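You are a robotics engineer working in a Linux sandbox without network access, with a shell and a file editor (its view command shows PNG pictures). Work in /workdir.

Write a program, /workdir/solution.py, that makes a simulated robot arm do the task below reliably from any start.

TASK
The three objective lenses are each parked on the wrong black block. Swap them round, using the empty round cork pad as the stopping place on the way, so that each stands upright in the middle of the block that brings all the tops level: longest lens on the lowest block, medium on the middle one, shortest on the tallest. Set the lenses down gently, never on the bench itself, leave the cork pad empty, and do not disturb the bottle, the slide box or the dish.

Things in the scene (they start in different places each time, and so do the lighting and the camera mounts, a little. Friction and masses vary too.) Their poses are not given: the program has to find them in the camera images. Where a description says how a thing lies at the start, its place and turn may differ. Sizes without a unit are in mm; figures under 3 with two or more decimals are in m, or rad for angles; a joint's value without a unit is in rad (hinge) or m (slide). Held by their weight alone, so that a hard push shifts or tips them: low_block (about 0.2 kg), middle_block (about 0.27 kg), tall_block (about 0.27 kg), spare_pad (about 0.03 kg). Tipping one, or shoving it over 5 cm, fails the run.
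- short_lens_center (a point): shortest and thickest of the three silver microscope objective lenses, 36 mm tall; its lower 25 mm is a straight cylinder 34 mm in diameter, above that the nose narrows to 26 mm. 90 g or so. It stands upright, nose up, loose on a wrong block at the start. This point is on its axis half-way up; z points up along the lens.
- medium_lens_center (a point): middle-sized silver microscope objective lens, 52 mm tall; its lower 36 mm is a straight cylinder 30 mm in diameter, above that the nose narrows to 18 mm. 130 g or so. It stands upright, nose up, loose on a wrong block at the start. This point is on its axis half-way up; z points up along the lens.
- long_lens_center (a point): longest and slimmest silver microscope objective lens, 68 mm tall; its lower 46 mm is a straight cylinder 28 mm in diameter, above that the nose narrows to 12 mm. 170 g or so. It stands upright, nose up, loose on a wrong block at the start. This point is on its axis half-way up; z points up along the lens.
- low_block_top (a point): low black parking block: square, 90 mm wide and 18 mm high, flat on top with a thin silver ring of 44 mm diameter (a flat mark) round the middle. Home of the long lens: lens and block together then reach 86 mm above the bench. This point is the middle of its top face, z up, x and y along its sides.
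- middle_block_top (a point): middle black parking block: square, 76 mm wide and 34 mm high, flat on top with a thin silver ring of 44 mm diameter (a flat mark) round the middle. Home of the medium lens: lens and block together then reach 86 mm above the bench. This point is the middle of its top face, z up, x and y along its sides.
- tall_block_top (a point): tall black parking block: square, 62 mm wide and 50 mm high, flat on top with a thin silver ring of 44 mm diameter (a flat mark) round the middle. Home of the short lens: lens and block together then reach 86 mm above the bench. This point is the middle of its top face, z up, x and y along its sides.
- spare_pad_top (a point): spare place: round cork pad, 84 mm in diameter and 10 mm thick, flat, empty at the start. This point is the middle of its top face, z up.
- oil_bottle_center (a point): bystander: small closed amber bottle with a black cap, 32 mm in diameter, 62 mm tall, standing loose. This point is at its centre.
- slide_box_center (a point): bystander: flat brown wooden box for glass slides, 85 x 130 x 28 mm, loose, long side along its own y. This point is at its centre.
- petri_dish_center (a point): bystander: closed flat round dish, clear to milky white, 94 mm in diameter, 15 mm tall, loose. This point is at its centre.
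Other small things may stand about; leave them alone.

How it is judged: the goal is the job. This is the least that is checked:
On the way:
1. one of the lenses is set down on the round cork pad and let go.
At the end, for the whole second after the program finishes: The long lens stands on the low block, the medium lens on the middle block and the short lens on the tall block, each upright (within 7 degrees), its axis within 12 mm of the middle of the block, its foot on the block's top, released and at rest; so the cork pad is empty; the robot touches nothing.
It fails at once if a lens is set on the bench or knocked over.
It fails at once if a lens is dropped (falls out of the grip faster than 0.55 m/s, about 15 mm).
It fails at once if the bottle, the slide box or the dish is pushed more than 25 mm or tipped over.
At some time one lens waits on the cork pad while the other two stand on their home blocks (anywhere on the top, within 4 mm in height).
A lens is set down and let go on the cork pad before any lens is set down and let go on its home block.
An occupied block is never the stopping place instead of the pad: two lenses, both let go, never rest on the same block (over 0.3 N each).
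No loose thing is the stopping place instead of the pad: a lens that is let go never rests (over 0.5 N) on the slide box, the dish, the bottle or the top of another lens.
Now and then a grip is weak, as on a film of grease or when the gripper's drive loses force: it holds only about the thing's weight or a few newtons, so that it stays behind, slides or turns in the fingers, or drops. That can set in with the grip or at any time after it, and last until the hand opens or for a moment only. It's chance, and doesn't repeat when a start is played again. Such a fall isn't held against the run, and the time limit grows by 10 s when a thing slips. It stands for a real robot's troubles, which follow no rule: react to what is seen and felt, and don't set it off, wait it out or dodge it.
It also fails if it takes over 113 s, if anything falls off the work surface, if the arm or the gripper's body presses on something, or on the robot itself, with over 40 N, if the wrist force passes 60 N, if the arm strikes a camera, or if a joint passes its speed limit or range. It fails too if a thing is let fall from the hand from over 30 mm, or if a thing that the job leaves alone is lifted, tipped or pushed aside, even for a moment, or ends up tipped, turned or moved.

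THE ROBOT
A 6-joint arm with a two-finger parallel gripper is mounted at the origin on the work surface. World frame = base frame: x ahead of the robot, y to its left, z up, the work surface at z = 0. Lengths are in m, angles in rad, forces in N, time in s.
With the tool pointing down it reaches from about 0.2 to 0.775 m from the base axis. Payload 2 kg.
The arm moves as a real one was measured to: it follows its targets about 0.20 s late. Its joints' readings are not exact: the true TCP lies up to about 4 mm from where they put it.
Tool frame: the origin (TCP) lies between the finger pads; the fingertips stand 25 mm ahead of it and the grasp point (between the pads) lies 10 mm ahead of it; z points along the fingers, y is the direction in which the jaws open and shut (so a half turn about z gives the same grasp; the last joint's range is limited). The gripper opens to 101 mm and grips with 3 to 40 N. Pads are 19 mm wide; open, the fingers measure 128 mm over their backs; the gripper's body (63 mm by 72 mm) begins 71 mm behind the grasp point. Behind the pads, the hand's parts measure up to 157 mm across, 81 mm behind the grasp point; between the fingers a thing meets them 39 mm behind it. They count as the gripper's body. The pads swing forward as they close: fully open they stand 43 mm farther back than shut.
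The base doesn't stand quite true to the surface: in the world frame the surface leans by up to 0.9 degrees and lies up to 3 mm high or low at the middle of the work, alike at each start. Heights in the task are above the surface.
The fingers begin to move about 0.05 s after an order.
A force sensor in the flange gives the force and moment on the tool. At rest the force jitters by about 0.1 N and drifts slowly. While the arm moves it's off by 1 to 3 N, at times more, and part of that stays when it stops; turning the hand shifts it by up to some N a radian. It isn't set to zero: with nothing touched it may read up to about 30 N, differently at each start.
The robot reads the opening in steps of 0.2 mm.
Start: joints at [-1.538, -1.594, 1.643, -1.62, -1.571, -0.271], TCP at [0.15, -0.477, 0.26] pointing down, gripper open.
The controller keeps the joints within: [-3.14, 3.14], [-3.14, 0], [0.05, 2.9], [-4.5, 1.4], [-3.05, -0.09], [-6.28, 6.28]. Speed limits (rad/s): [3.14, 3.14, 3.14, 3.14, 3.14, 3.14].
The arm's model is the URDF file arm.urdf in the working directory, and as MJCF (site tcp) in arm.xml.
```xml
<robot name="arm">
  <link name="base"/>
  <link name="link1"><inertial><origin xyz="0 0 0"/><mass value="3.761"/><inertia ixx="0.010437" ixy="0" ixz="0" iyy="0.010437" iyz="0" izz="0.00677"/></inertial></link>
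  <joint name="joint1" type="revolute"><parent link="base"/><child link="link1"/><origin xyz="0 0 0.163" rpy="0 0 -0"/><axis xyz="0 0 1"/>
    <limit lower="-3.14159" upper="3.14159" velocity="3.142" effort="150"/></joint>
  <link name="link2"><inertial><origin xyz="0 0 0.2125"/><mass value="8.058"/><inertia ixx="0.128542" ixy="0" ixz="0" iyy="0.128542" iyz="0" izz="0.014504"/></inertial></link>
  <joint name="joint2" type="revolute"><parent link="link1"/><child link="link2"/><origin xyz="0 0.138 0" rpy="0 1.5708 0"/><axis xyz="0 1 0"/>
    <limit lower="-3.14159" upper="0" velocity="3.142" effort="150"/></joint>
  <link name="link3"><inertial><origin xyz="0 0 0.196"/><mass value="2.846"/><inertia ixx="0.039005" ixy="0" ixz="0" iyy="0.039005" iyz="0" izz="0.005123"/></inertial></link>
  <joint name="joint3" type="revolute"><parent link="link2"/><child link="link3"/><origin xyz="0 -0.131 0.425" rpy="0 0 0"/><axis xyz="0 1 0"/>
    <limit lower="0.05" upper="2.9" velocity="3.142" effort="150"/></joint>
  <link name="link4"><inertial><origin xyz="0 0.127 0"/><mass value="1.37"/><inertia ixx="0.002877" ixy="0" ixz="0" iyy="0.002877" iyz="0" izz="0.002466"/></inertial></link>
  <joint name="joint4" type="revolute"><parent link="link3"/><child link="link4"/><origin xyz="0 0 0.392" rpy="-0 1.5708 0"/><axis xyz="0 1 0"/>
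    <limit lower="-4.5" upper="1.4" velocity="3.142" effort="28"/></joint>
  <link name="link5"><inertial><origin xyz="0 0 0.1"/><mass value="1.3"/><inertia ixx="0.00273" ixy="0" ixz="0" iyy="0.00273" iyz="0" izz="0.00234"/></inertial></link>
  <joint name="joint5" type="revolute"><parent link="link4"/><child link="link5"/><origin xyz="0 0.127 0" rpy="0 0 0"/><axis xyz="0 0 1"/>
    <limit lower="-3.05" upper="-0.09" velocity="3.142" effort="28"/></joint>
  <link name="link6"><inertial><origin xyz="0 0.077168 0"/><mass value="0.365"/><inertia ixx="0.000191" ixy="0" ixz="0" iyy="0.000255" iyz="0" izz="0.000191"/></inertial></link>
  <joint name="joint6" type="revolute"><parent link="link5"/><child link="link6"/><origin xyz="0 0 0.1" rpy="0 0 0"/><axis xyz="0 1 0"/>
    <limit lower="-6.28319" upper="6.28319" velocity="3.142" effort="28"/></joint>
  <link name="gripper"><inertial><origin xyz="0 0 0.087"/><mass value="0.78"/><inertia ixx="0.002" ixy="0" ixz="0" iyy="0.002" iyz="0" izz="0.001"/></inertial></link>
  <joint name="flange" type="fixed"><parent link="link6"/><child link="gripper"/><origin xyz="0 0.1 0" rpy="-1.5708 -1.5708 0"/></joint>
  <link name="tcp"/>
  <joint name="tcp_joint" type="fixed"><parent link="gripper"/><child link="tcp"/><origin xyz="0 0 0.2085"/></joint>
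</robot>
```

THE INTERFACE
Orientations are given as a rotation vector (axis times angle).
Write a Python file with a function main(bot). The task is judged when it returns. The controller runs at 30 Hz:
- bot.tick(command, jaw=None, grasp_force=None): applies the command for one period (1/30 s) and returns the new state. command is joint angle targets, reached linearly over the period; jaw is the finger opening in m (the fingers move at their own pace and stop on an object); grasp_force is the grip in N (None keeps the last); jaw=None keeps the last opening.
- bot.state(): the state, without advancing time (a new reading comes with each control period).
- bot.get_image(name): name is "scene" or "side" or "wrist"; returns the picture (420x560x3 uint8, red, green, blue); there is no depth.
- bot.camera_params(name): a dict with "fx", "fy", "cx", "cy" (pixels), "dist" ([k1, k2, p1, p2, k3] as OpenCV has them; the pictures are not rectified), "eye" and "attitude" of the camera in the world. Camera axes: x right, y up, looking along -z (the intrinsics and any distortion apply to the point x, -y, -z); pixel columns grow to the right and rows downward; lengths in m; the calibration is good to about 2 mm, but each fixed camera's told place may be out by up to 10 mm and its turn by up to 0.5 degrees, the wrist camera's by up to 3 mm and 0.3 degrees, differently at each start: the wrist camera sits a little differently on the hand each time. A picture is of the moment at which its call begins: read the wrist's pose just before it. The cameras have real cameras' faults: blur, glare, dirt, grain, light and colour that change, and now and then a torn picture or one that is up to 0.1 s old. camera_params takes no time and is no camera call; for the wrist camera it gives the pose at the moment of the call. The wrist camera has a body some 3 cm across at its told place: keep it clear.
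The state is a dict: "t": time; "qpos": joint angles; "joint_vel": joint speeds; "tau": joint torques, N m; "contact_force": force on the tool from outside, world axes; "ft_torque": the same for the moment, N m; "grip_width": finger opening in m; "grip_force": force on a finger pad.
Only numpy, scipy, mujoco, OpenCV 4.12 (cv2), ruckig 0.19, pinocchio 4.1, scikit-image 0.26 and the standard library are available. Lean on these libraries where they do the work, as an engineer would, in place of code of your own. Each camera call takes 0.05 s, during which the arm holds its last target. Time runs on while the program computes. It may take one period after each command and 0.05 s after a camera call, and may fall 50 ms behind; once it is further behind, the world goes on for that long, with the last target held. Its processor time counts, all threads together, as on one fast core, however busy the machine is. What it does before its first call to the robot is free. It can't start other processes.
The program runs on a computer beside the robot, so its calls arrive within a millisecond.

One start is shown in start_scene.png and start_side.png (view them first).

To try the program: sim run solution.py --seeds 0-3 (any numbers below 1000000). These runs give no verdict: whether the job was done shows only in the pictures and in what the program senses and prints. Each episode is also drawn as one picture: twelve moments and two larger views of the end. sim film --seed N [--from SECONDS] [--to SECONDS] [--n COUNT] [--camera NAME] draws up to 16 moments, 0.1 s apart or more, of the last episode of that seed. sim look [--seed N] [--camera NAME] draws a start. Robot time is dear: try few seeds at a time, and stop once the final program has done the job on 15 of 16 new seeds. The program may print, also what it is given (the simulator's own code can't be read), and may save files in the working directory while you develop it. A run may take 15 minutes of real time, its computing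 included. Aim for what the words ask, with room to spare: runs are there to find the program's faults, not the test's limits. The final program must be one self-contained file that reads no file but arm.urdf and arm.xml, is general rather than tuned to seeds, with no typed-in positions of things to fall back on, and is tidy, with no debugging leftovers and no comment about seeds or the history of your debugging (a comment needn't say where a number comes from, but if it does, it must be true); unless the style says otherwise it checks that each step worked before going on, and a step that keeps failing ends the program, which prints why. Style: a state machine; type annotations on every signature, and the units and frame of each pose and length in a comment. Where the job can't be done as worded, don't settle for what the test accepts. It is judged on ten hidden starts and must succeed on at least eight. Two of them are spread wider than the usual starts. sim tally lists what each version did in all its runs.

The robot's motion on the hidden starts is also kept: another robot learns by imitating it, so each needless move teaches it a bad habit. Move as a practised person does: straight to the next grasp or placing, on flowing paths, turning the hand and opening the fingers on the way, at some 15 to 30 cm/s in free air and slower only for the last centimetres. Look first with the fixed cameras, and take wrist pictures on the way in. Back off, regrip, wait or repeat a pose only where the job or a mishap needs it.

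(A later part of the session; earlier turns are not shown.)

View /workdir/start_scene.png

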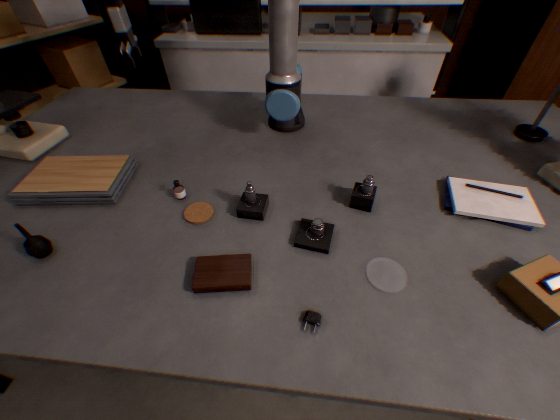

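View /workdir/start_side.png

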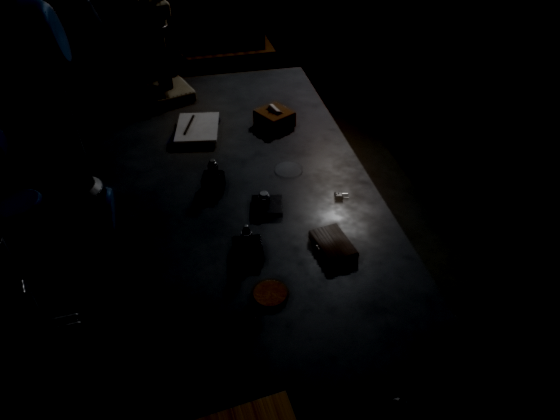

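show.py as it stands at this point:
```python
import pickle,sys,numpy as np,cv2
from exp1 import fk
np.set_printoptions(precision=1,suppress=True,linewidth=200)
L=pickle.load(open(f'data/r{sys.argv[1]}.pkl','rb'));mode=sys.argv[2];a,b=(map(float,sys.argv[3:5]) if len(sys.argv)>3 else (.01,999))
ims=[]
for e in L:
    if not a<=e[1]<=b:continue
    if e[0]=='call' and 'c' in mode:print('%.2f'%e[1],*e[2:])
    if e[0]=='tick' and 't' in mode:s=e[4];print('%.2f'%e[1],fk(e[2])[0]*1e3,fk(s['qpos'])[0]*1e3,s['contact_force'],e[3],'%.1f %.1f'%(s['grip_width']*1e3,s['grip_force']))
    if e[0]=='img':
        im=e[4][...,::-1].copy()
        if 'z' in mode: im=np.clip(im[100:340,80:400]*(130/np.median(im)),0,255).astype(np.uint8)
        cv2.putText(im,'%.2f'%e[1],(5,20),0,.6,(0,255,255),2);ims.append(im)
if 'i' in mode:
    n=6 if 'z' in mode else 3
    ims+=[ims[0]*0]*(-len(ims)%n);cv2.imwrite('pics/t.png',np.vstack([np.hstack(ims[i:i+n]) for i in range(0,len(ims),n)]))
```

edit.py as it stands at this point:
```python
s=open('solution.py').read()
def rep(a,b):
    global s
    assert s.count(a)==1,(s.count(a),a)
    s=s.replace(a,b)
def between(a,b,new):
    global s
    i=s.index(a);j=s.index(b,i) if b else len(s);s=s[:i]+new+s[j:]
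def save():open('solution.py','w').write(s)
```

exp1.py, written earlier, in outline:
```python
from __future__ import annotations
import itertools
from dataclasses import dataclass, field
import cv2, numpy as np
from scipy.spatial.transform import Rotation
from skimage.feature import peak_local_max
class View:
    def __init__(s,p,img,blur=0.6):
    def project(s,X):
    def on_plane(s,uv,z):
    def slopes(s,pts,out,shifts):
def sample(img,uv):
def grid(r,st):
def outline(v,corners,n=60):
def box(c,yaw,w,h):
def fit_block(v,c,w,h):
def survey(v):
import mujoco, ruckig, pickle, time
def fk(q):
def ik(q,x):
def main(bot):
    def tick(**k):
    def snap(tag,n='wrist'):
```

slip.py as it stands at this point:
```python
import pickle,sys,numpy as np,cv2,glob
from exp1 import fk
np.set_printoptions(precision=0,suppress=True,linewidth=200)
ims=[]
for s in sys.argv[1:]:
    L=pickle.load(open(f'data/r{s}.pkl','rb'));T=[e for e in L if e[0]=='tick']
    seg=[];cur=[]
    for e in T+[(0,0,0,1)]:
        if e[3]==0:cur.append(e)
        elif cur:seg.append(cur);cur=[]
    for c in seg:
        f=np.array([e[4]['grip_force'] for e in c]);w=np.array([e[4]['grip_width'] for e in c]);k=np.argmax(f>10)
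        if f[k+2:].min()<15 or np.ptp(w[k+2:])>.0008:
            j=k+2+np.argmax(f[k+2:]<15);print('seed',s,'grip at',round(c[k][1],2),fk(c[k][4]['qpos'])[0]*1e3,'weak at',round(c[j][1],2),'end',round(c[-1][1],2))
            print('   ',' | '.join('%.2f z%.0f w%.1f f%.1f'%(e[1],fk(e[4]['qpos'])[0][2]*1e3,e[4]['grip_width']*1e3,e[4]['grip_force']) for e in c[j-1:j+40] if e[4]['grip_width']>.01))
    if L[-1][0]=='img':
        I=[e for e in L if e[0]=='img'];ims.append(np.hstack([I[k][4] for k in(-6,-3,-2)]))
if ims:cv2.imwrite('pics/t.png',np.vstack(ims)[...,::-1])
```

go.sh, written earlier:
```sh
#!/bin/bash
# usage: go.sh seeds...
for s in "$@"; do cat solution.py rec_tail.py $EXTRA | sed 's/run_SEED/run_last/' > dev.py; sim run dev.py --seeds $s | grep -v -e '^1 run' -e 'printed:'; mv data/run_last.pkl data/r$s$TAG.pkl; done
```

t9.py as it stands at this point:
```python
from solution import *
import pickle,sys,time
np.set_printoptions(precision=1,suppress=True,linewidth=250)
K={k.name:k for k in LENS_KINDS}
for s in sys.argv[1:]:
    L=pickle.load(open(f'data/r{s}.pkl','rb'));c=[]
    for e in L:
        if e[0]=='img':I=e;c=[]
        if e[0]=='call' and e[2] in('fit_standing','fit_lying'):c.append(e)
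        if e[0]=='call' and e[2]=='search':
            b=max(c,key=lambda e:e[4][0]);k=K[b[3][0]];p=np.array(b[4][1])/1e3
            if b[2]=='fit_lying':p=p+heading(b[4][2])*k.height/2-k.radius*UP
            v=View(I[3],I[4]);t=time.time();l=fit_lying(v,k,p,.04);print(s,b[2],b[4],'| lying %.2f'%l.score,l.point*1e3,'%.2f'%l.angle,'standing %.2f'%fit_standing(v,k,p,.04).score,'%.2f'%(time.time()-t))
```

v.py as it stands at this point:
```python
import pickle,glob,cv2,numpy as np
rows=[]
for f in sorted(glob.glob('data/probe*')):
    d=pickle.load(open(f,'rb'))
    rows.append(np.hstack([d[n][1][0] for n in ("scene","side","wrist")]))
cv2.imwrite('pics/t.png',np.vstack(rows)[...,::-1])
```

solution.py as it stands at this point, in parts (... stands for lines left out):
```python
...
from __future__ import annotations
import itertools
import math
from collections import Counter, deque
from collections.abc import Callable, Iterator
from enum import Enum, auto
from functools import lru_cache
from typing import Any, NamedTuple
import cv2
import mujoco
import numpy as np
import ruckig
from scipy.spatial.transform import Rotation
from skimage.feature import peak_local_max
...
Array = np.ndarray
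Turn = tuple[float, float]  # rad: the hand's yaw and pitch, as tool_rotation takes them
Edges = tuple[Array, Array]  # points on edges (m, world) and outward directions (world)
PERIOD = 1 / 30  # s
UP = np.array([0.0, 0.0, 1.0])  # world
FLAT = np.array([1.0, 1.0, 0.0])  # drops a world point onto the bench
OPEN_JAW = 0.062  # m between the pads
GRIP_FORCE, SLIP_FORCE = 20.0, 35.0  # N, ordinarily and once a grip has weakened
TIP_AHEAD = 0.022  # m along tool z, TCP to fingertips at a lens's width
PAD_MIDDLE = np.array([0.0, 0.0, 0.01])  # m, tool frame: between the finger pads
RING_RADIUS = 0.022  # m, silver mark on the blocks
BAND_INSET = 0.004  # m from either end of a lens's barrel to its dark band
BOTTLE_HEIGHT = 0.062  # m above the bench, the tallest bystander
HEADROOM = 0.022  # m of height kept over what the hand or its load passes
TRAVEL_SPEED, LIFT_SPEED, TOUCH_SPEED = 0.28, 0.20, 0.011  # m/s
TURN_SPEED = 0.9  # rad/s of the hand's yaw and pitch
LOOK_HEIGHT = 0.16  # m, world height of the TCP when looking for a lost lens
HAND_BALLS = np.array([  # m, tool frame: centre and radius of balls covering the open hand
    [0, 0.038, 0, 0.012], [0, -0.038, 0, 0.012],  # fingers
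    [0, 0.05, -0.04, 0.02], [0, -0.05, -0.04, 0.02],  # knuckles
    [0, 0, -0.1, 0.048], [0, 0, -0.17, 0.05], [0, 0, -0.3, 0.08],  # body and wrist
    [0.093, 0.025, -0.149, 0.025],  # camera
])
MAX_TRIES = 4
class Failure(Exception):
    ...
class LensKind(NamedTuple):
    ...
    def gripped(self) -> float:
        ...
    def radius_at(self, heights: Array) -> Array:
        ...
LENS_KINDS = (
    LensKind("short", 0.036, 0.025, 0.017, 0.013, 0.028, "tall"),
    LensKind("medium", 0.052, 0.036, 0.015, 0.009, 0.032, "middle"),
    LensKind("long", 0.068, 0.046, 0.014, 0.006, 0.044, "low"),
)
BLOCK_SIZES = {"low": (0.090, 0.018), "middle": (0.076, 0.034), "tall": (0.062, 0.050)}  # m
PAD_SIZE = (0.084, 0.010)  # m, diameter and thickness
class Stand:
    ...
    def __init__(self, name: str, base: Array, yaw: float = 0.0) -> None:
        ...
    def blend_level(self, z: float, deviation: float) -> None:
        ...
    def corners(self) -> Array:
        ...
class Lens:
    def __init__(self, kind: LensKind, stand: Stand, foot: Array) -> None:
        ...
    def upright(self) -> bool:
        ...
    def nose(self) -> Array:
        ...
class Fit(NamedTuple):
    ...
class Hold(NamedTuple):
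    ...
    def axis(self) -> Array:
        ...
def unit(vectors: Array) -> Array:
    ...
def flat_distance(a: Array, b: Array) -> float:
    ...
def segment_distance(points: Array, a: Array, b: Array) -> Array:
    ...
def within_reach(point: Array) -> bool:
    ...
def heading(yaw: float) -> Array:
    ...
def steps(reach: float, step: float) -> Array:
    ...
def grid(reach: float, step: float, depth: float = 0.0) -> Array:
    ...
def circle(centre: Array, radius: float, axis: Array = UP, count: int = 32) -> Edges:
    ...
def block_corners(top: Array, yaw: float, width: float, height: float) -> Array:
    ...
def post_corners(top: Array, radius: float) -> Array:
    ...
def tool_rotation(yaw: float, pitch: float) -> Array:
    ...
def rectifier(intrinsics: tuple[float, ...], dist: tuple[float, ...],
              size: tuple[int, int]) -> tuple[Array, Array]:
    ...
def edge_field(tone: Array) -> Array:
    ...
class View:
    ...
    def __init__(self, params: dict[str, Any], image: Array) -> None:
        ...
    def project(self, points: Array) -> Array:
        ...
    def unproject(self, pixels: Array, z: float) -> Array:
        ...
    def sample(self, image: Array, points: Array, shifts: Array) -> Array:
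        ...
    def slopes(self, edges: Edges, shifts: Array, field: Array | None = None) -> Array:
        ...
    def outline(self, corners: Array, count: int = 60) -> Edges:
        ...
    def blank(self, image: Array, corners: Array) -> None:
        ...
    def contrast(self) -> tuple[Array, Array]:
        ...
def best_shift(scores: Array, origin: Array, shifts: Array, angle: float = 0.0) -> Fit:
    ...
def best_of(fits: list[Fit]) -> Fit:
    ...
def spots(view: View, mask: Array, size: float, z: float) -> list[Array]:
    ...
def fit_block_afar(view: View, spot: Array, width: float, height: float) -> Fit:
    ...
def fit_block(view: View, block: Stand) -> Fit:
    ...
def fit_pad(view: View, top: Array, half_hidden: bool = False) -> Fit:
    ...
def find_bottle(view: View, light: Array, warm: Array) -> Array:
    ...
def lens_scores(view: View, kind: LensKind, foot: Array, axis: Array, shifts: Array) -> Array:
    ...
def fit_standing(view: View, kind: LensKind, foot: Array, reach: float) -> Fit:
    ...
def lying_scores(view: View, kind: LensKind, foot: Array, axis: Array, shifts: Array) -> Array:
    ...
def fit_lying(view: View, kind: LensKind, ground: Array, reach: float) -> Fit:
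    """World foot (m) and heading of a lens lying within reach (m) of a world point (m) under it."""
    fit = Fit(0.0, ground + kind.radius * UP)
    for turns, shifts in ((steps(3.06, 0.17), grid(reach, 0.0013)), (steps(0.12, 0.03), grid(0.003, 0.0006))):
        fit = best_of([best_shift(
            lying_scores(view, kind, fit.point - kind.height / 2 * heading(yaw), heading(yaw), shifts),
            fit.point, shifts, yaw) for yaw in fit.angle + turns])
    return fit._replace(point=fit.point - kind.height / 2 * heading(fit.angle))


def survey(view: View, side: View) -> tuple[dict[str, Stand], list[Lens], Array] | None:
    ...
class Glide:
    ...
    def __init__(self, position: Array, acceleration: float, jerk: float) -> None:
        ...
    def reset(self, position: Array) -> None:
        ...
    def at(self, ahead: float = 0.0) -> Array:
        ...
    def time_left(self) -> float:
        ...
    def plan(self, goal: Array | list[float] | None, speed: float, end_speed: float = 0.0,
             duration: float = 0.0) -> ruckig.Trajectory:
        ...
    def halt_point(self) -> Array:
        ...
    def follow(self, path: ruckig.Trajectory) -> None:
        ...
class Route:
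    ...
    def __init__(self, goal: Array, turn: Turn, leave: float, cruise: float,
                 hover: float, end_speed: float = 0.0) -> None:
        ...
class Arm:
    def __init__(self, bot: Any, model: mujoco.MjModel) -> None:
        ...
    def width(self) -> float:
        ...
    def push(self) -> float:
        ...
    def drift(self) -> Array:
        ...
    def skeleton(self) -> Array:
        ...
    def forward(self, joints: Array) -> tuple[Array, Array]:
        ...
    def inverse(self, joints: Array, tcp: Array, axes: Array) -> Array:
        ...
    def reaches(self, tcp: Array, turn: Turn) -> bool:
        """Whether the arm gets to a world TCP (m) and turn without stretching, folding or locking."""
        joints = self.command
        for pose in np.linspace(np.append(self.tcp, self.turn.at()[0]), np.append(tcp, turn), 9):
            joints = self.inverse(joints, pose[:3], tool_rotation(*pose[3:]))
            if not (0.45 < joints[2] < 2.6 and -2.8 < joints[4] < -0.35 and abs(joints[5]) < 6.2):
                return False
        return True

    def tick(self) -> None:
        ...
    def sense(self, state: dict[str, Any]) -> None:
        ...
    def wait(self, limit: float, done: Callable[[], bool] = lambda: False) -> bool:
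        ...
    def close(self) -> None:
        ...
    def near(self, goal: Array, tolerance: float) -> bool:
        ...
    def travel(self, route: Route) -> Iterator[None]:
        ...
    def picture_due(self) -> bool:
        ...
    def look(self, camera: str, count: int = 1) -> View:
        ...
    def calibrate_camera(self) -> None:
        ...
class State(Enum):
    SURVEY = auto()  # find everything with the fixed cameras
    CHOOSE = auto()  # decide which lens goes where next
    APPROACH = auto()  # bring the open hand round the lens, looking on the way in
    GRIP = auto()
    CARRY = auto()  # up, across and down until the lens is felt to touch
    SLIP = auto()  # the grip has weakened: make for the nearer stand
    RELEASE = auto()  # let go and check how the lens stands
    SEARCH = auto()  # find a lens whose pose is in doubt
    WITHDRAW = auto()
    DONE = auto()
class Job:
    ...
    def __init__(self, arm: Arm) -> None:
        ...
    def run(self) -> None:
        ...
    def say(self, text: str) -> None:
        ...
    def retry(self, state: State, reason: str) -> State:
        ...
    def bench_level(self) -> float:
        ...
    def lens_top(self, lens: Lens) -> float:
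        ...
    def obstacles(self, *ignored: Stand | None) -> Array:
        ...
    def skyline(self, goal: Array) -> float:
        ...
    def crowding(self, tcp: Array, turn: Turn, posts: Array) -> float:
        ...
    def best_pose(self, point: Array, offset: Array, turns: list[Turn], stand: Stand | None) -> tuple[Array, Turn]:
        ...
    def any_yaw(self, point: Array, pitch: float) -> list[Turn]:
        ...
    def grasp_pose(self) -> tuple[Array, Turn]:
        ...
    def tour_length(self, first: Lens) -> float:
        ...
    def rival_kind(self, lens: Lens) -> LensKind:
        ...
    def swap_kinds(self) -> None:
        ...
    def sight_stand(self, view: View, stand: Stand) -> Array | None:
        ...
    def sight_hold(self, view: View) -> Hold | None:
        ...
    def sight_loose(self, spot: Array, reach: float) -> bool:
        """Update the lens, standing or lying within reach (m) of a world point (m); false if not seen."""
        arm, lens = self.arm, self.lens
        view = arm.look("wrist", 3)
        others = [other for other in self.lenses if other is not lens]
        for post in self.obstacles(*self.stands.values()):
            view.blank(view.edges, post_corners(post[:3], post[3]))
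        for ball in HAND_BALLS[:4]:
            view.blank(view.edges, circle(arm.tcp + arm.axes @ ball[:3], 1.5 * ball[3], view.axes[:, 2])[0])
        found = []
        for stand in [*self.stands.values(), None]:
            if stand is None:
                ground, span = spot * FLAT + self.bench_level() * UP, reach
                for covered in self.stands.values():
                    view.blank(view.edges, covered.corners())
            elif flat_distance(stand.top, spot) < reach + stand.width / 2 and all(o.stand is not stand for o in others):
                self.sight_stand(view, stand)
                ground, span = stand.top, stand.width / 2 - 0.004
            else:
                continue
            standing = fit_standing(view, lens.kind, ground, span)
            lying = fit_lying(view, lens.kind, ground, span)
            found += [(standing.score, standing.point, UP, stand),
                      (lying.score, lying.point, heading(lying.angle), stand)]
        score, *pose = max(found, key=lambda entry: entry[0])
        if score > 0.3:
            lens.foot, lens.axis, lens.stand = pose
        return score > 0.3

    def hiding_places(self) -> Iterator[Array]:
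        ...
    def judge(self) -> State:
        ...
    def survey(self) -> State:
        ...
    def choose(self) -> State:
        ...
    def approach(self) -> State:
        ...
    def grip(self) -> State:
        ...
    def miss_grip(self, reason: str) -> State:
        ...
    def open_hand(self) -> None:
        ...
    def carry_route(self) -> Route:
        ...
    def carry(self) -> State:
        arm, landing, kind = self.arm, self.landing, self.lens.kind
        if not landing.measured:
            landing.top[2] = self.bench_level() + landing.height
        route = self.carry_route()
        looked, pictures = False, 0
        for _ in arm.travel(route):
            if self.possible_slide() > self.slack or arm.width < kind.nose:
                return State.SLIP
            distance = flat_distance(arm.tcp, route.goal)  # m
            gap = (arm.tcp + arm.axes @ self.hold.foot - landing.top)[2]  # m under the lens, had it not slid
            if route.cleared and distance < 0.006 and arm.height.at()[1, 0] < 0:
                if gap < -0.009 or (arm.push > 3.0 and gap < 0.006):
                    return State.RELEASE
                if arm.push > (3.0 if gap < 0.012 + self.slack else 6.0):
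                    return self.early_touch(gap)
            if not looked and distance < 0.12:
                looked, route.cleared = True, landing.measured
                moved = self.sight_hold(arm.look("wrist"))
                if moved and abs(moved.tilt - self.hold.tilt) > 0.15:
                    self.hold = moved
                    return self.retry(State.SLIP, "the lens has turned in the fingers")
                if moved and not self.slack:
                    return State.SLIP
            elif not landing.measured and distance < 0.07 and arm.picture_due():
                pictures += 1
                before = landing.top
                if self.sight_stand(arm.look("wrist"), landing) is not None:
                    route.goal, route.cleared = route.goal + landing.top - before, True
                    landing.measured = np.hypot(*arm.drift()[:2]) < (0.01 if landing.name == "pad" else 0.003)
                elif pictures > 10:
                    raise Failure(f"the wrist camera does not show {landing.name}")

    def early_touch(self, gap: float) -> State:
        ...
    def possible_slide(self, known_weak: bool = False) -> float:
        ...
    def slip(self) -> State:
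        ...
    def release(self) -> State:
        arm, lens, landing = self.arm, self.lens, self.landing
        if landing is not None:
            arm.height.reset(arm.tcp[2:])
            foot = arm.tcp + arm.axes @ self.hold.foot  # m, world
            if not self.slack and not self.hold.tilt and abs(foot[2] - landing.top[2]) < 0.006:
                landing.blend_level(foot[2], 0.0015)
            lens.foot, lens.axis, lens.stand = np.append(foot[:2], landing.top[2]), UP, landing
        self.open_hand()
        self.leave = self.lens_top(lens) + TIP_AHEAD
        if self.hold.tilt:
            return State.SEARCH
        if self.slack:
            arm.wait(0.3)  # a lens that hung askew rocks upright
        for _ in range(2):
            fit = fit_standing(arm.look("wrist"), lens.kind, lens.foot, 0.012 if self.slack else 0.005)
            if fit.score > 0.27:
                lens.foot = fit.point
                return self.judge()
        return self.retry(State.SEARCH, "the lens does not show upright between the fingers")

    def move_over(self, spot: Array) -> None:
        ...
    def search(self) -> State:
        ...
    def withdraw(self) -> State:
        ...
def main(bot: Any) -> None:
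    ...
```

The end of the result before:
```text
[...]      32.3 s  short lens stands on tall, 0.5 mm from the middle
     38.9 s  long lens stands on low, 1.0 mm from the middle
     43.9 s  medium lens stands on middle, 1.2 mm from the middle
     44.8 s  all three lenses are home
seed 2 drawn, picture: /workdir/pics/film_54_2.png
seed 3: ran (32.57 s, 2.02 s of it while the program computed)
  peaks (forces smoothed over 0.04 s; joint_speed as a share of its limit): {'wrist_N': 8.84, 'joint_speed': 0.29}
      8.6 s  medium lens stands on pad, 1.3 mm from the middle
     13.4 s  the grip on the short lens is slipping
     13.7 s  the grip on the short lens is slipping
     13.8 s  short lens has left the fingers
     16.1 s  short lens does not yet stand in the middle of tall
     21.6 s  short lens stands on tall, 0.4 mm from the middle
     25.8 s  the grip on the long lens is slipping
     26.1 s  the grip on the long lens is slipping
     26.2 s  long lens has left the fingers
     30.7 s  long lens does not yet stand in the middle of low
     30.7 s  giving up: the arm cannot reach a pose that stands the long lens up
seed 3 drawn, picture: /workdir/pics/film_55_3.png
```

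```bash
cd /workdir; python show.py 3d ci 29.9 31; python show.py 3d c 26 31 | tail -12; python show.py 2d t 11.9 12.7
```

View /workdir/pics/film_55_3.png

```text
30.74 fit_standing ['long'] [0.34, [441.0, -0.6, -1.4], 0.0]
30.74 fit_lying ['long'] [0.46, [455.9, 10.6, 12.6], -2.75]
30.74 sight_loose [] True
30.74 search [] State.APPROACH
26.23 carry [] State.SLIP
26.23 slip [] State.SEARCH
27.73 fit_standing ['long'] [0.26, [443.4, -23.3, -1.4], 0.0]
27.73 fit_lying ['long'] [0.2, [413.8, -44.9, 12.6], 0.4]
27.73 sight_loose [] False
29.34 fit_standing ['long'] [0.35, [455.1, 3.0, -1.4], 0.0]
29.34 fit_lying ['long'] [0.48, [455.6, 9.1, 12.6], -2.78]
29.34 sight_loose [] True
30.74 fit_standing ['long'] [0.34, [441.0, -0.6, -1.4], 0.0]
30.74 fit_lying ['long'] [0.46, [455.9, 10.6, 12.6], -2.75]
30.74 sight_loose [] True
30.74 search [] State.APPROACH
11.91 [614.9   4.  103.7] [618.3  -4.3  70.8] [ -2.7  -3.6 -23.2] 0.0 28.9 19.3
11.94 [614.2   6.7 107. ] [618.   -3.4  76.7] [ -2.2  -4.  -23. ] 0.0 28.9 19.3
11.97 [613.4   9.4 109.3] [617.5  -2.1  82.3] [ -2.5  -3.1 -22.5] 0.0 28.9 19.3
12.01 [612.7  12.1 110.8] [617.   -0.5  87.5] [ -3.2  -3.7 -22.7] 0.0 28.9 19.2
12.04 [611.9  14.9 111.6] [616.4   1.4  92.2] [ -3.   -3.  -23.1] 0.0 28.9 19.2
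12.07 [611.1  17.6 111.9] [615.7   3.5  96.3] [ -2.7  -3.2 -23.4] 0.0 28.9 19.2
12.11 [610.4  20.3 112. ] [615.    5.7  99.8] [ -3.1  -3.  -23.4] 0.0 28.9 19.2
12.14 [609.6  23.  112. ] [614.2   8.  102.5] [ -2.9  -2.9 -23.3] 0.0 28.9 19.2
12.18 [608.8  25.7 112. ] [613.3  10.4 104.7] [ -2.6  -2.9 -23.5] 0.0 28.9 19.2
12.21 [608.1  28.4 112. ] [612.5  12.8 106.3] [ -2.3  -4.2 -23.1] 0.0 28.9 19.2
12.24 [607.3  31.1 112. ] [611.6  15.3 107.5] [ -2.6  -3.7 -23.7] 0.0 28.9 19.2
12.28 [606.5  33.8 112. ] [610.7  17.8 108.3] [ -2.5  -4.3 -22.4] 0.0 28.9 19.2
12.31 [605.8  36.5 112. ] [609.8  20.3 109. ] [ -2.5  -3.8 -23. ] 0.0 28.9 19.2
12.34 [605.   39.2 112. ] [609.   22.9 109.4] [ -2.6  -3.8 -22.5] 0.0 28.9 19.2
12.38 [604.3  42.  112. ] [608.1  25.5 109.8] [ -3.3  -3.5 -23.1] 0.0 28.9 19.2
12.41 [603.5  44.7 112. ] [607.3  28.2 110. ] [ -3.1  -3.3 -22.6] 0.0 28.9 19.2
12.44 [602.7  47.4 112. ] [606.5  30.9 110.1] [ -2.1  -3.5 -22.3] 0.0 28.9 19.2
12.47 [602.   50.1 112. ] [605.7  33.5 110.2] [ -3.1  -4.3 -22.7] 0.0 28.9 19.2
12.51 [601.2  52.8 112. ] [604.9  36.2 110.3] [ -2.5  -4.4 -22.5] 0.0 28.9 19.2
12.54 [600.4  55.5 112. ] [604.1  39.  110.3] [ -3.   -3.8 -23.1] 0.0 28.9 19.2
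12.62 [599.7  58.2 112. ] [602.3  45.6 110.4] [ -3.6  -4.5 -21.9] 0.0 27.9 39.0
```

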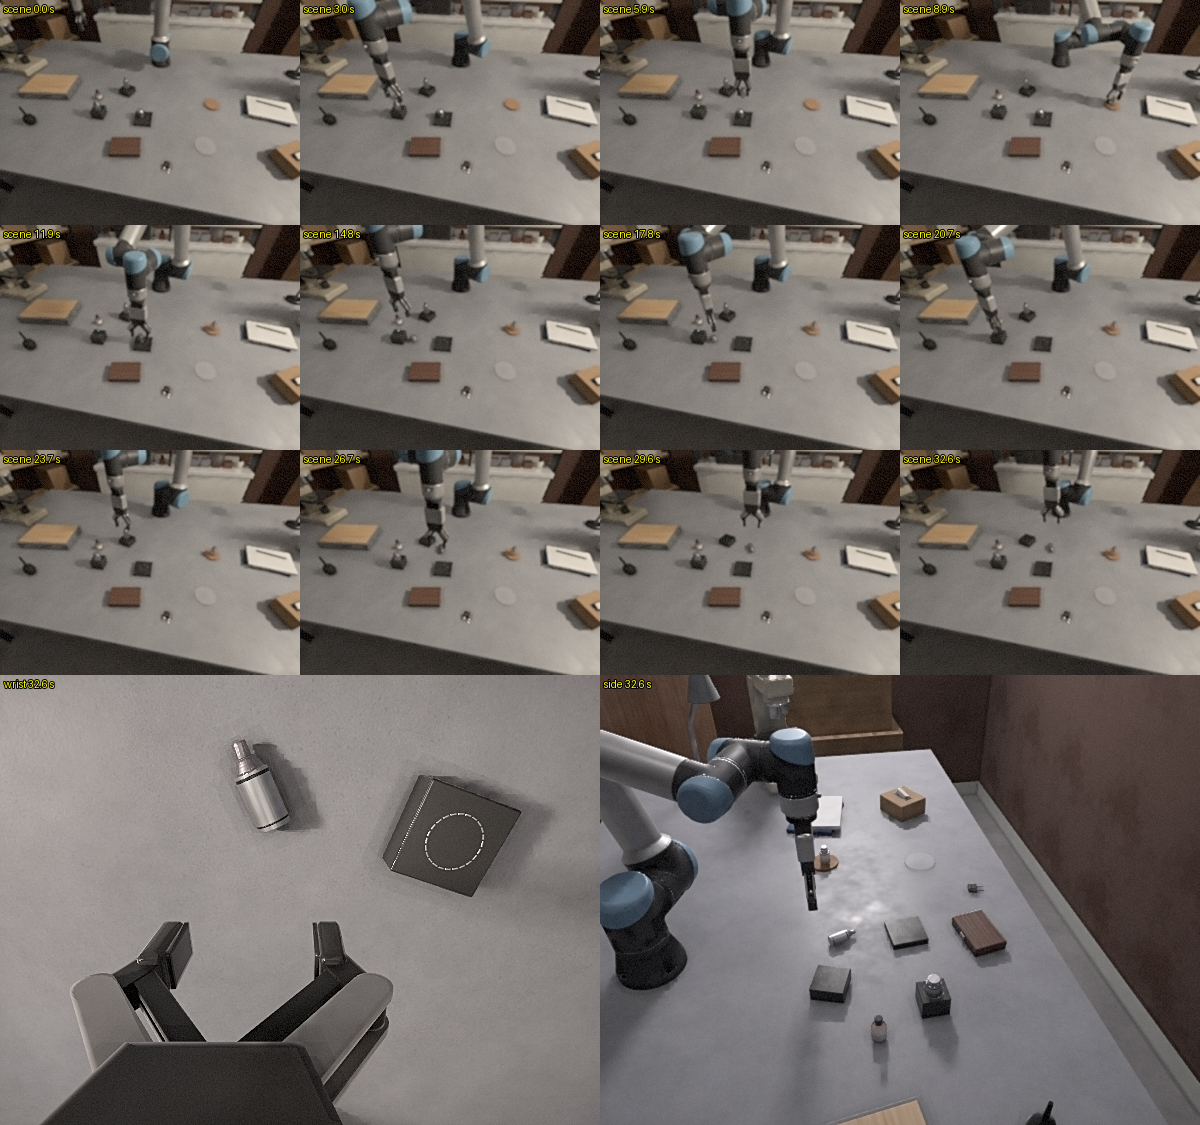

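```bash
cd /workdir; python - <<'E'
from edit import *
rep('''    return fit._replace(point=fit.point - kind.height / 2 * heading(fit.angle))
''','''    # The barrel looks alike both ways round; the nose is the end with more glints beyond it.
    middle = fit.point - (kind.height - kind.barrel) / 2 * heading(fit.angle)  # m, world: of the barrel
    beyond = np.linspace(kind.barrel / 2 + 0.004, kind.height - kind.barrel / 2, 12)[:, None]  # m
    glints = {yaw: np.linalg.norm(view.sample(view.edges, middle + beyond * heading(yaw), grid(0.7 * kind.nose, 0.001)),
                                  axis=-1).mean() for yaw in (fit.angle, fit.angle + np.pi)}
    yaw = max(glints, key=glints.get)
    print(np.round(list(glints.values()),2).tolist())
    return Fit(fit.score, middle - kind.barrel / 2 * heading(yaw), yaw)
''')
rep("joints[2] < 2.6","joints[2] < 2.72")
rep('moved = self.sight_hold(arm.look("wrist"))','moved = self.sight_hold(arm.look("wrist")) if self.lens.upright else None')
save()
E
python t9.py 0d 1d 5d 2d 3d; sed -i '/print(np.round(list(glints/d' solution.py; . ./inj.sh; inj 3 "{1:('drop',1.9),3:('drop',1.1),5:('drop',1.0)}"; inj 9 "{1:('drop',1.2),3:('drop',1.6),5:('drop',1.1)}"
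```

```text
[0.23999999463558197, 0.4000000059604645]
0d fit_lying [0.4, [571.3, -171.4, 14.5], 1.39] | lying 0.46 [ 568.  -171.8   14.5] 1.38 standing 0.35 0.16
[0.3499999940395355, 0.2800000011920929]
0d fit_standing [0.46, [572.7, -55.4, 9.5], 0.0] | lying 0.21 [597.9 -41.   24.5] -1.59 standing 0.47 0.16
[0.4399999976158142, 0.3499999940395355]
1d fit_lying [0.36, [662.5, -192.1, 14.0], -0.17] | lying 0.49 [ 659.  -189.9   14. ] -0.14 standing 0.35 0.16
[0.4699999988079071, 0.3400000035762787]
1d fit_lying [0.46, [663.1, -187.9, 14.0], -0.17] | lying 0.51 [ 659.7 -185.7   14. ] -0.14 standing 0.33 0.16
[0.3799999952316284, 0.27000001072883606]
1d fit_standing [0.45, [676.7, -245.0, 10.0], 0.0] | lying 0.22 [ 703.8 -268.4   24. ] -2.89 standing 0.45 0.16
[0.3100000023841858, 0.27000001072883606]
5d fit_lying [0.35, [523.1, -116.1, 33.7], 1.39] | lying 0.25 [494.3 -90.6  33.7] -2.01 standing 0.37 0.17
[0.47999998927116394, 0.27000001072883606]
5d fit_lying [0.41, [594.1, -16.5, 12.8], 1.39] | lying 0.52 [603.  -19.3  12.8] 1.42 standing 0.29 0.15
[0.3700000047683716, 0.3400000035762787]
5d fit_standing [0.48, [563.8, -80.7, 17.1], 0.0] | lying 0.18 [ 541.4 -134.5   31.1] 1.33 standing 0.47 0.16
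[0.41999998688697815, 0.23000000417232513]
2d fit_lying [0.59, [616.9, -33.5, 15.0], 1.5] | lying 0.58 [614.3 -34.1  15. ] 1.50 standing 0.35 0.16
[0.25, 0.3499999940395355]
2d fit_standing [0.39, [567.1, 165.3, 10.0], 0.0] | lying 0.22 [562.5 121.6  25. ] 1.44 standing 0.38 0.15
[0.18000000715255737, 0.3199999928474426]
2d fit_standing [0.38, [653.5, -28.2, 0.0], 0.0] | lying 0.29 [652.4 -66.4  17. ] 1.50 standing 0.38 0.15
[0.25999999046325684, 0.25999999046325684]
3d fit_standing [0.48, [603.6, -163.5, -0.6], 0.0] | lying 0.23 [ 605.3 -169.6   16.4] -1.59 standing 0.49 0.15
[0.20999999344348907, 0.5099999904632568]
3d fit_lying [0.46, [455.9, 10.6, 12.6], -2.75] | lying 0.46 [412.8  -7.   12.6] 0.39 standing 0.32 0.15
seed 3: ran (19.42 s, 1.55 s of it while the program computed)
  peaks (forces smoothed over 0.04 s; joint_speed as a share of its limit): {'wrist_N': 9.36, 'joint_speed': 0.35}
      5.8 s  the grip on the medium lens is slipping
      6.1 s  the grip on the medium lens is slipping
      6.3 s  medium lens has left the fingers
     11.3 s  medium lens does not yet stand in the middle of pad
     18.1 s  giving up: the wrist camera does not show pad
seed 3 drawn, picture: /workdir/pics/film_56_3.png
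seed 9: ran (58.54 s, 4.83 s of it while the program computed)
  peaks (forces smoothed over 0.04 s; joint_speed as a share of its limit): {'wrist_N': 8.5, 'joint_speed': 0.52}
      5.1 s  the grip on the medium lens is slipping
      5.3 s  the grip on the medium lens is slipping
      5.5 s  medium lens has left the fingers
      8.9 s  medium lens does not yet stand in the middle of pad
     18.8 s  medium lens stands on pad, 2.0 mm from the middle
     23.3 s  the grip on the short lens is slipping
     23.6 s  the grip on the short lens is slipping
     23.7 s  short lens has left the fingers
     27.4 s  short lens does not yet stand in the middle of tall
     32.4 s  short lens stands on tall, 1.3 mm from the middle
     37.3 s  the grip on the long lens is slipping
     37.6 s  the grip on the long lens is slipping
     37.8 s  long lens has left the fingers
     40.2 s  long lens does not yet stand in the middle of low
     49.8 s  long lens stands on low, 2.4 mm from the middle
     56.2 s  medium lens stands on middle, 0.9 mm from the middle
     57.2 s  all three lenses are home
seed 9 drawn, picture: /workdir/pics/film_57_9.png
```

```bash
cd /workdir; python - <<'E'
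from edit import *
rep("looked, route.cleared = True, landing.measured","looked, route.cleared = True, landing.measured or not pictures_left")
rep("        looked, pictures = False, 0\n","        looked, pictures_left = False, 0 if self.hold.tilt else 6  # a leaning hand hides the stand\n")
rep('''            elif not landing.measured and distance < 0.07 and arm.picture_due():
                pictures += 1
''','''            elif pictures_left and not landing.measured and distance < 0.07 and arm.picture_due():
                pictures_left -= 1
''')
rep('''                elif pictures > 10:
                    raise Failure(f"the wrist camera does not show {landing.name}")
''','''                route.cleared |= not pictures_left
''')
rep('''        if self.hold.tilt:
            return State.SEARCH''','''        if self.hold.tilt or (landing is not None and not landing.measured):
            return State.SEARCH''')
rep("                self.sight_stand(view, stand)\n","                stand.measured = self.sight_stand(view, stand) is not None\n")
save()
E
./go.sh 30 31 32 33 34 35| grep -v drawn; cat > plot.py <<'E'
import pickle,sys,numpy as np,cv2
from exp1 import fk
im=np.full((330*len(sys.argv[1:]),1800,3),255,np.uint8)
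for k,s in enumerate(sys.argv[1:]):
    L=pickle.load(open(f'data/r{s}.pkl','rb'));T=[e for e in L if e[0]=='tick'];t=np.array([e[1] for e in T]);P=np.array([fk(e[4]['qpos'])[0] for e in T]);v=np.linalg.norm(np.gradient(P,t,axis=0),axis=1);w=np.array([e[4]['grip_width'] for e in T])
    for y,c in((v,(0,0,255)),(P[:,2],(255,0,0)),(w,(0,150,0)),(0*w,(0,0,0))):cv2.polylines(im,[np.c_[t*58,330*k+320-y*900].astype(np.int32)],0,c,1,16)
    for e in L:
        if e[0]=='img':cv2.circle(im,(int(e[1]*58),330*k+325),2,(0,0,0),-1)
cv2.imwrite('pics/t.png',im)
E
python plot.py 30 31 32
```

View /workdir/pics/t.png

```text
seed 30: ran (28.61 s, 0.11 s of it while the program computed)
  peaks (forces smoothed over 0.04 s; joint_speed as a share of its limit): {'wrist_N': 16.35, 'joint_speed': 0.27}
      8.1 s  medium lens stands on pad, 1.3 mm from the middle
     14.0 s  short lens stands on tall, 1.4 mm from the middle
     20.2 s  long lens stands on low, 2.3 mm from the middle
     26.4 s  medium lens stands on middle, 1.9 mm from the middle
     27.3 s  all three lenses are home
seed 31: ran (29.42 s, 0.1 s of it while the program computed)
  peaks (forces smoothed over 0.04 s; joint_speed as a share of its limit): {'wrist_N': 13.29, 'joint_speed': 0.21}
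      4.0 s  the grip on the short lens is slipping
      4.4 s  short lens does not yet stand in the middle of pad
      7.4 s  short lens stands on pad, 0.7 mm from the middle
     14.3 s  long lens stands on low, 0.9 mm from the middle
     20.1 s  medium lens stands on middle, 1.0 mm from the middle
     27.3 s  short lens stands on tall, 0.5 mm from the middle
     28.1 s  all three lenses are home
seed 32: ran (28.31 s, 0.11 s of it while the program computed)
  peaks (forces smoothed over 0.04 s; joint_speed as a share of its limit): {'wrist_N': 13.33, 'joint_speed': 0.23}
      8.5 s  medium lens stands on pad, 0.4 mm from the middle
     14.4 s  short lens stands on tall, 1.7 mm from the middle
     20.4 s  long lens stands on low, 0.6 mm from the middle
     26.1 s  medium lens stands on middle, 0.6 mm from the middle
     27.0 s  all three lenses are home
seed 33: ran (27.98 s, 0.12 s of it while the program computed)
  peaks (forces smoothed over 0.04 s; joint_speed as a share of its limit): {'wrist_N': 13.16, 'joint_speed': 0.23}
      7.2 s  short lens stands on pad, 1.4 mm from the middle
     13.0 s  long lens stands on low, 0.3 mm from the middle
     18.6 s  medium lens stands on middle, 0.5 mm from the middle
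     21.9 s  the grip on the short lens is slipping
     22.2 s  short lens does not yet stand in the middle of tall
     25.8 s  short lens stands on tall, 1.3 mm from the middle
     26.7 s  all three lenses are home
seed 34: ran (31.62 s, 0.13 s of it while the program computed)
  peaks (forces smoothed over 0.04 s; joint_speed as a share of its limit): {'wrist_N': 18.06, 'joint_speed': 0.24}
      7.9 s  long lens stands on pad, 0.3 mm from the middle
     14.0 s  medium lens stands on middle, 2.1 mm from the middle
     18.6 s  the grip on the short lens is slipping
     22.3 s  short lens stands on tall, 3.0 mm from the middle
     25.9 s  the grip on the long lens is slipping
     26.3 s  long lens does not yet stand in the middle of low
     29.4 s  long lens stands on low, 0.6 mm from the middle
     30.3 s  all three lenses are home
seed 35: ran (28.77 s, 0.12 s of it while the program computed)
  peaks (forces smoothed over 0.04 s; joint_speed as a share of its limit): {'wrist_N': 15.37, 'joint_speed': 0.21}
      6.7 s  short lens stands on pad, 1.7 mm from the middle
     12.0 s  long lens stands on low, 0.5 mm from the middle
     18.5 s  medium lens stands on middle, 0.4 mm from the middle
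     21.4 s  the grip on the short lens is slipping
     22.0 s  short lens does not yet stand in the middle of tall
     23.7 s  the grip on the short lens is slipping
     26.6 s  short lens stands on tall, 0.4 mm from the middle
     27.5 s  all three lenses are home
```

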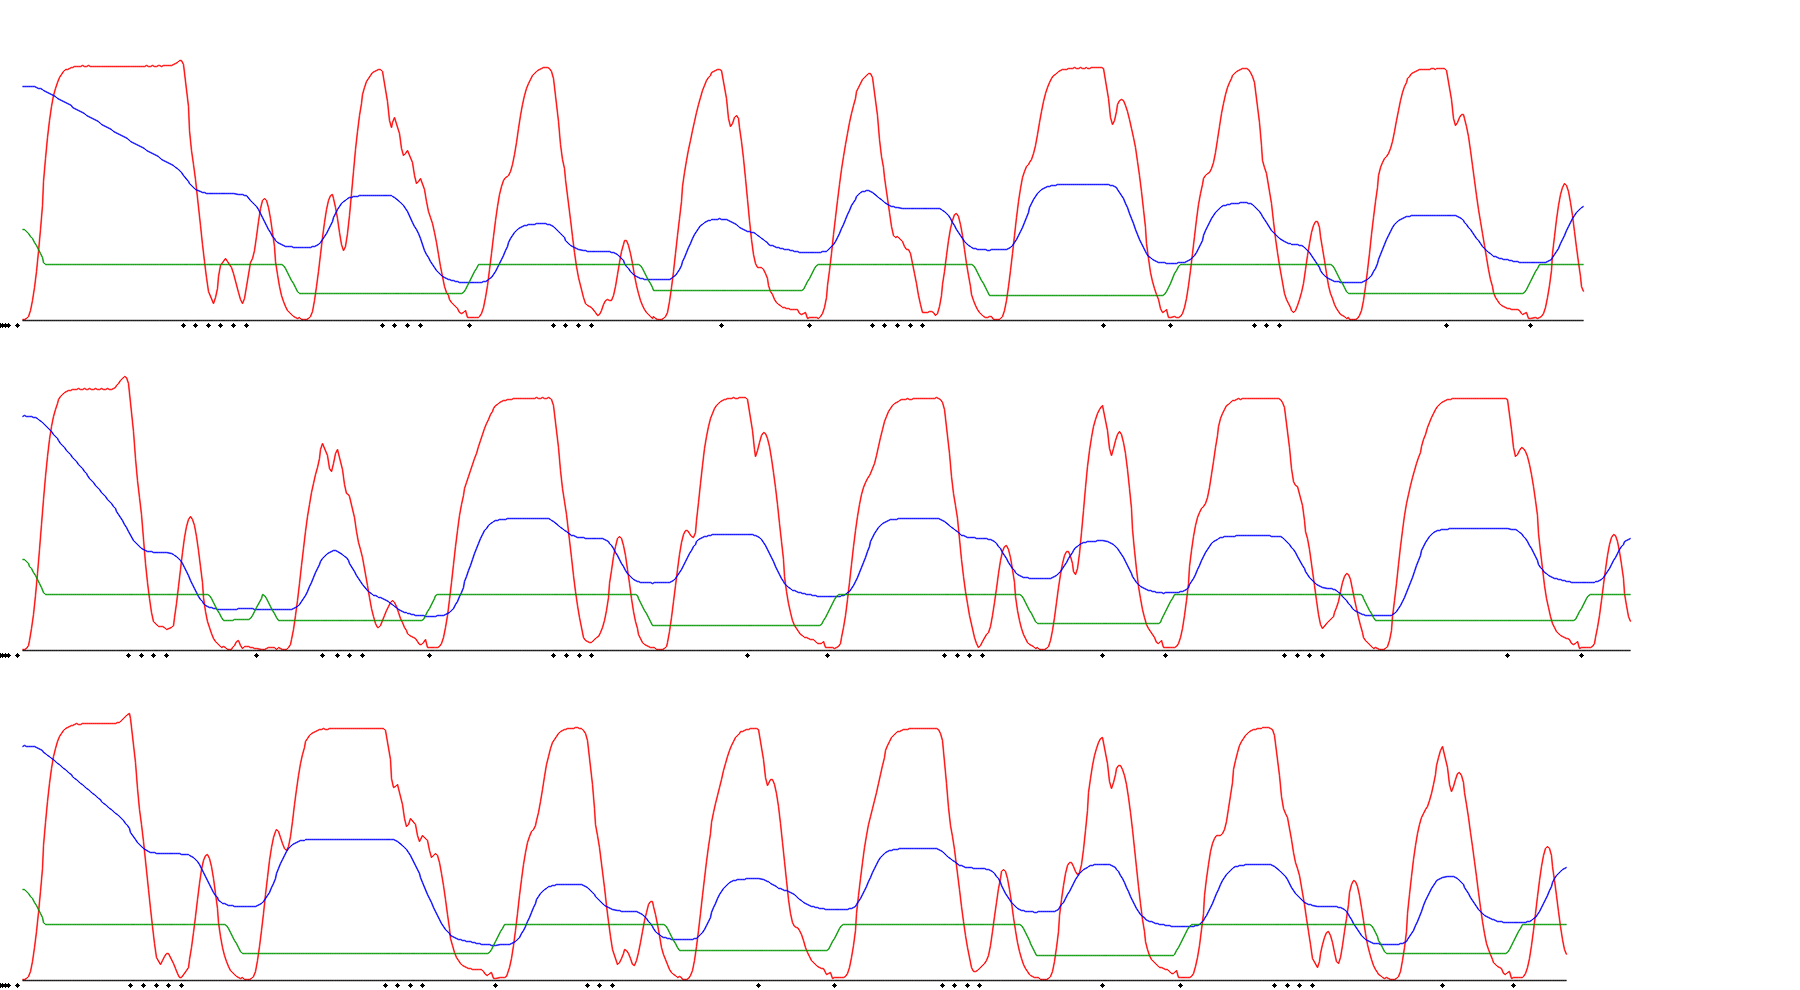

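```bash
cd /workdir; python show.py 30 c 2 5; python show.py 32 c 21 24; python slip.py 31 33 34 35 | cut -c1-700; sed -n '/^    def approach/,/^    def grip/p;/^    def carry(/,/^    def early/p' solution.py
```

```text
3.16 fit_block ['tall'] [0.41, [582.5, 94.0, 47.8], 0.11]
3.38 fit_block ['tall'] [0.6, [580.8, 89.0, 50.8], 0.17]
3.38 fit_standing ['medium'] [0.33, [578.4, 97.4, 50.8], 0.0]
3.38 fit_standing ['long'] [0.31, [594.4, 94.2, 50.8], 0.0]
3.59 fit_block ['tall'] [0.95, [584.0, 93.1, 48.8], 0.15]
3.59 fit_standing ['medium'] [0.53, [578.8, 98.3, 48.8], 0.0]
3.59 fit_standing ['long'] [0.36, [585.2, 98.3, 48.8], 0.0]
3.81 fit_block ['tall'] [0.93, [585.1, 94.2, 46.3], 0.17]
3.81 fit_standing ['medium'] [0.59, [579.9, 99.4, 46.3], 0.0]
3.81 fit_standing ['long'] [0.41, [586.3, 99.0, 46.3], 0.0]
4.03 fit_block ['tall'] [0.92, [586.4, 94.2, 49.0], 0.15]
4.03 fit_standing ['medium'] [0.57, [581.2, 99.0, 49.0], 0.0]
4.03 fit_standing ['long'] [0.41, [586.8, 99.0, 49.0], 0.0]
4.24 fit_block ['tall'] [0.97, [584.8, 94.1, 49.9], 0.15]
4.24 fit_standing ['medium'] [0.59, [579.2, 99.3, 49.9], 0.0]
4.24 fit_standing ['long'] [0.41, [585.2, 98.9, 49.9], 0.0]
4.83 approach [] State.GRIP
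21.98 fit_pad [] [0.58, [557.5, 359.1, 7.4], 0.0]
21.98 fit_standing ['medium'] [0.33, [558.7, 364.7, 7.4], 0.0]
22.19 fit_pad [] [0.69, [558.5, 355.1, 7.4], 0.0]
22.19 fit_standing ['medium'] [0.35, [559.7, 356.3, 7.4], 0.0]
22.41 fit_pad [] [0.69, [555.0, 345.1, 7.4], 0.0]
22.41 fit_standing ['medium'] [0.42, [554.6, 344.3, 7.4], 0.0]
22.62 fit_pad [] [0.76, [556.0, 348.1, 7.4], 0.0]
22.62 fit_standing ['medium'] [0.5, [555.6, 347.3, 7.4], 0.0]
23.57 approach [] State.GRIP
23.94 grip [] State.CARRY
seed 31 grip at 3.85 [ 451. -117.   45.] weak at 4.05 end 4.25
    4.02 z45 w33.1 f18.3 | 4.05 z45 w33.6 f8.4 | 4.08 z45 w33.8 f5.1 | 4.12 z46 w33.8 f4.3 | 4.15 z46 w33.8 f4.2 | 4.18 z46 w33.8 f4.0 | 4.22 z46 w33.8 f4.0 | 4.25 z46 w33.8 f4.0
seed 33 grip at 21.67 [ 570. -211.   38.] weak at 21.87 end 22.07
    21.83 z38 w33.1 f18.0 | 21.87 z38 w33.4 f9.4 | 21.90 z38 w33.8 f5.1 | 21.93 z38 w33.8 f4.0 | 21.97 z39 w33.8 f3.7 | 22.00 z39 w33.8 f3.5 | 22.03 z39 w33.8 f3.5 | 22.07 z39 w33.8 f3.5
seed 34 grip at 25.73 [414.  99.  52.] weak at 25.93 end 26.13
    25.90 z52 w27.2 f17.7 | 25.93 z52 w27.5 f10.8 | 25.97 z52 w27.6 f8.8 | 26.00 z53 w27.6 f8.4 | 26.03 z53 w27.6 f8.3 | 26.07 z53 w27.6 f8.0 | 26.10 z53 w27.6 f8.0 | 26.13 z53 w27.6 f8.0
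seed 35 grip at 21.13 [431. -76.  37.] weak at 21.43 end 21.8
    21.40 z38 w33.1 f18.4 | 21.43 z39 w33.3 f14.7 | 21.47 z41 w33.3 f12.6 | 21.50 z43 w33.4 f11.9 | 21.53 z43 w33.4 f11.7 | 21.57 z43 w33.4 f11.7 | 21.60 z42 w33.4 f11.7 | 21.63 z41 w33.4 f11.6 | 21.67 z40 w33.4 f11.6 | 21.70 z39 w33.4 f11.6 | 21.73 z39 w33.4 f11.6 | 21.77 z39 w33.4 f11.6 | 21.80 z38 w33.4 f11.6
seed 35 grip at 22.35 [432. -76.  37.] weak at 23.73 end 26.15
    23.70 z110 w33.1 f18.4 | 23.73 z110 w33.3 f13.6 | 23.77 z109 w33.6 f5.9 | 23.85 z105 w31.9 f39.8 | 23.88 z103 w31.9 f39.8 | 23.92 z102 w31.9 f39.8 | 23.95 z101 w31.9 f39.8 | 23.98 z100 w31.9 f39.8 | 24.02 z99 w31.9 f39.8 | 24.05 z98 w31.9 f39.8 | 24.08 z98 w31.9 f39.8 | 24.12 z98 w31.9 f39.8 | 24.15 z98 w31.9 f39.8 | 24.18 z99 w31.9 f39.8 | 24.22 z99 w31.9 f39.8 | 24.25 z99 w31.9 f39.8 | 24.28 z99 w31.9 f39.8 | 24.32 z99 w31.9 f39.8 | 24.35 z99 w31.9 f39.8 | 24.38 z98 w31.9 f39.8 | 24.42 z98 w31.9 f39.8 | 24.45 z98 w31.9 f39.8 | 24.48 z97 w31.9 f39.8 | 24.52 z97 w31.9 f39.8 | 24.55 z97 w31.9 f39.8 | 24.58 z96 w31.9 f39.8 | 24.62 z96 w31.9 f39.8 | 24.65 z96 w31.9 f39.8 | 24.68 z95 w31.9 f
    def approach(self) -> State:
        arm, lens = self.arm, self.lens
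        goal, turn = self.grasp_pose()
        parked = lens.upright and lens.stand is not None
        arm.jaw = OPEN_JAW if parked else 2 * lens.kind.radius + 0.02
        cruise = max(self.skyline(goal), self.lens_top(lens) + HEADROOM) + TIP_AHEAD  # m, world height
        if self.sighted and parked and flat_distance(arm.tcp, goal) < 0.012:
            route = Route(goal, turn, 0.0, 0.0, goal[2])
        else:
            route = Route(goal, turn, self.leave, cruise, self.lens_top(lens) + TIP_AHEAD if parked else cruise)
        route.cleared = settled = self.sighted
        self.sighted = False
        pictures, lead = 0, 0.0  # lead: evidence for this kind of lens over its rival
        offset = None  # m, world: from the stand's middle to the lens in the last picture
        on_pad = lens.stand is self.stands["pad"]
        placed = lens.foot - lens.stand.top if on_pad else np.zeros(3)
        span = 0.012 if on_pad or not parked else lens.stand.width / 2 - 0.01
        for _ in arm.travel(route):
            if arm.push > 8.0 and arm.tcp[2] < route.hover:
                arm.height.reset(arm.tcp[2:] + 0.003)
                self.leave = cruise
                return self.retry(State.SEARCH, "the hand met something on the way down")
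            if settled:
                if arm.near(route.goal, 0.005):
                    return State.GRIP
            elif arm.picture_due() and flat_distance(arm.tcp, route.goal) < 0.07:
                pictures += 1
                if pictures > 10:
                    self.leave = route.hover
                    return self.retry(State.SEARCH, "the wrist camera does not show the lens where expected")
                view = arm.look("wrist")
                top = self.sight_stand(view, lens.stand)
                if top is None:
                    continue
                fit = fit_standing(view, lens.kind, top + placed, span)
                if not self.identified:
                    rival = fit_standing(view, self.rival_kind(lens), top + placed, span)
                    lead += fit.score - rival.score
                    if lead < 0:
                        self.swap_kinds()
                        fit, lead = rival, -lead
                if fit.score < 0.25:
                    continue
                repeated = offset is not None and flat_distance(fit.point - top, offset) < 0.004
                doubt = np.hypot(*arm.drift()[:2])  # m
                route.cleared |= repeated and doubt < 0.012
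                lens.stand.measured = settled = bool(repeated and doubt < 0.003)
                offset = fit.point - top
                lens.foot = lens.stand.top + offset
                route.goal = lens.foot + lens.kind.hold * UP

    def grip(self) -> State:
    def carry(self) -> State:
        arm, landing, kind = self.arm, self.landing, self.lens.kind
        if not landing.measured:
            landing.top[2] = self.bench_level() + landing.height
        route = self.carry_route()
        looked, pictures_left = False, 0 if self.hold.tilt else 6  # a leaning hand hides the stand
        for _ in arm.travel(route):
            if self.possible_slide() > self.slack or arm.width < kind.nose:
                return State.SLIP
            distance = flat_distance(arm.tcp, route.goal)  # m
            gap = (arm.tcp + arm.axes @ self.hold.foot - landing.top)[2]  # m under the lens, had it not slid
            if route.cleared and distance < 0.006 and arm.height.at()[1, 0] < 0:
                if gap < -0.009 or (arm.push > 3.0 and gap < 0.006):
                    return State.RELEASE
                if arm.push > (3.0 if gap < 0.012 + self.slack else 6.0):
                    return self.early_touch(gap)
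            if not looked and distance < 0.12:
                looked, route.cleared = True, landing.measured or not pictures_left
                moved = self.sight_hold(arm.look("wrist")) if self.lens.upright else None
                if moved and abs(moved.tilt - self.hold.tilt) > 0.15:
                    self.hold = moved
                    return self.retry(State.SLIP, "the lens has turned in the fingers")
                if moved and not self.slack:
                    return State.SLIP
            elif pictures_left and not landing.measured and distance < 0.07 and arm.picture_due():
                pictures_left -= 1
                before = landing.top
                if self.sight_stand(arm.look("wrist"), landing) is not None:
                    route.goal, route.cleared = route.goal + landing.top - before, True
                    landing.measured = np.hypot(*arm.drift()[:2]) < (0.01 if landing.name == "pad" else 0.003)
                route.cleared |= not pictures_left

    def early_touch(self, gap: float) -> State:
```

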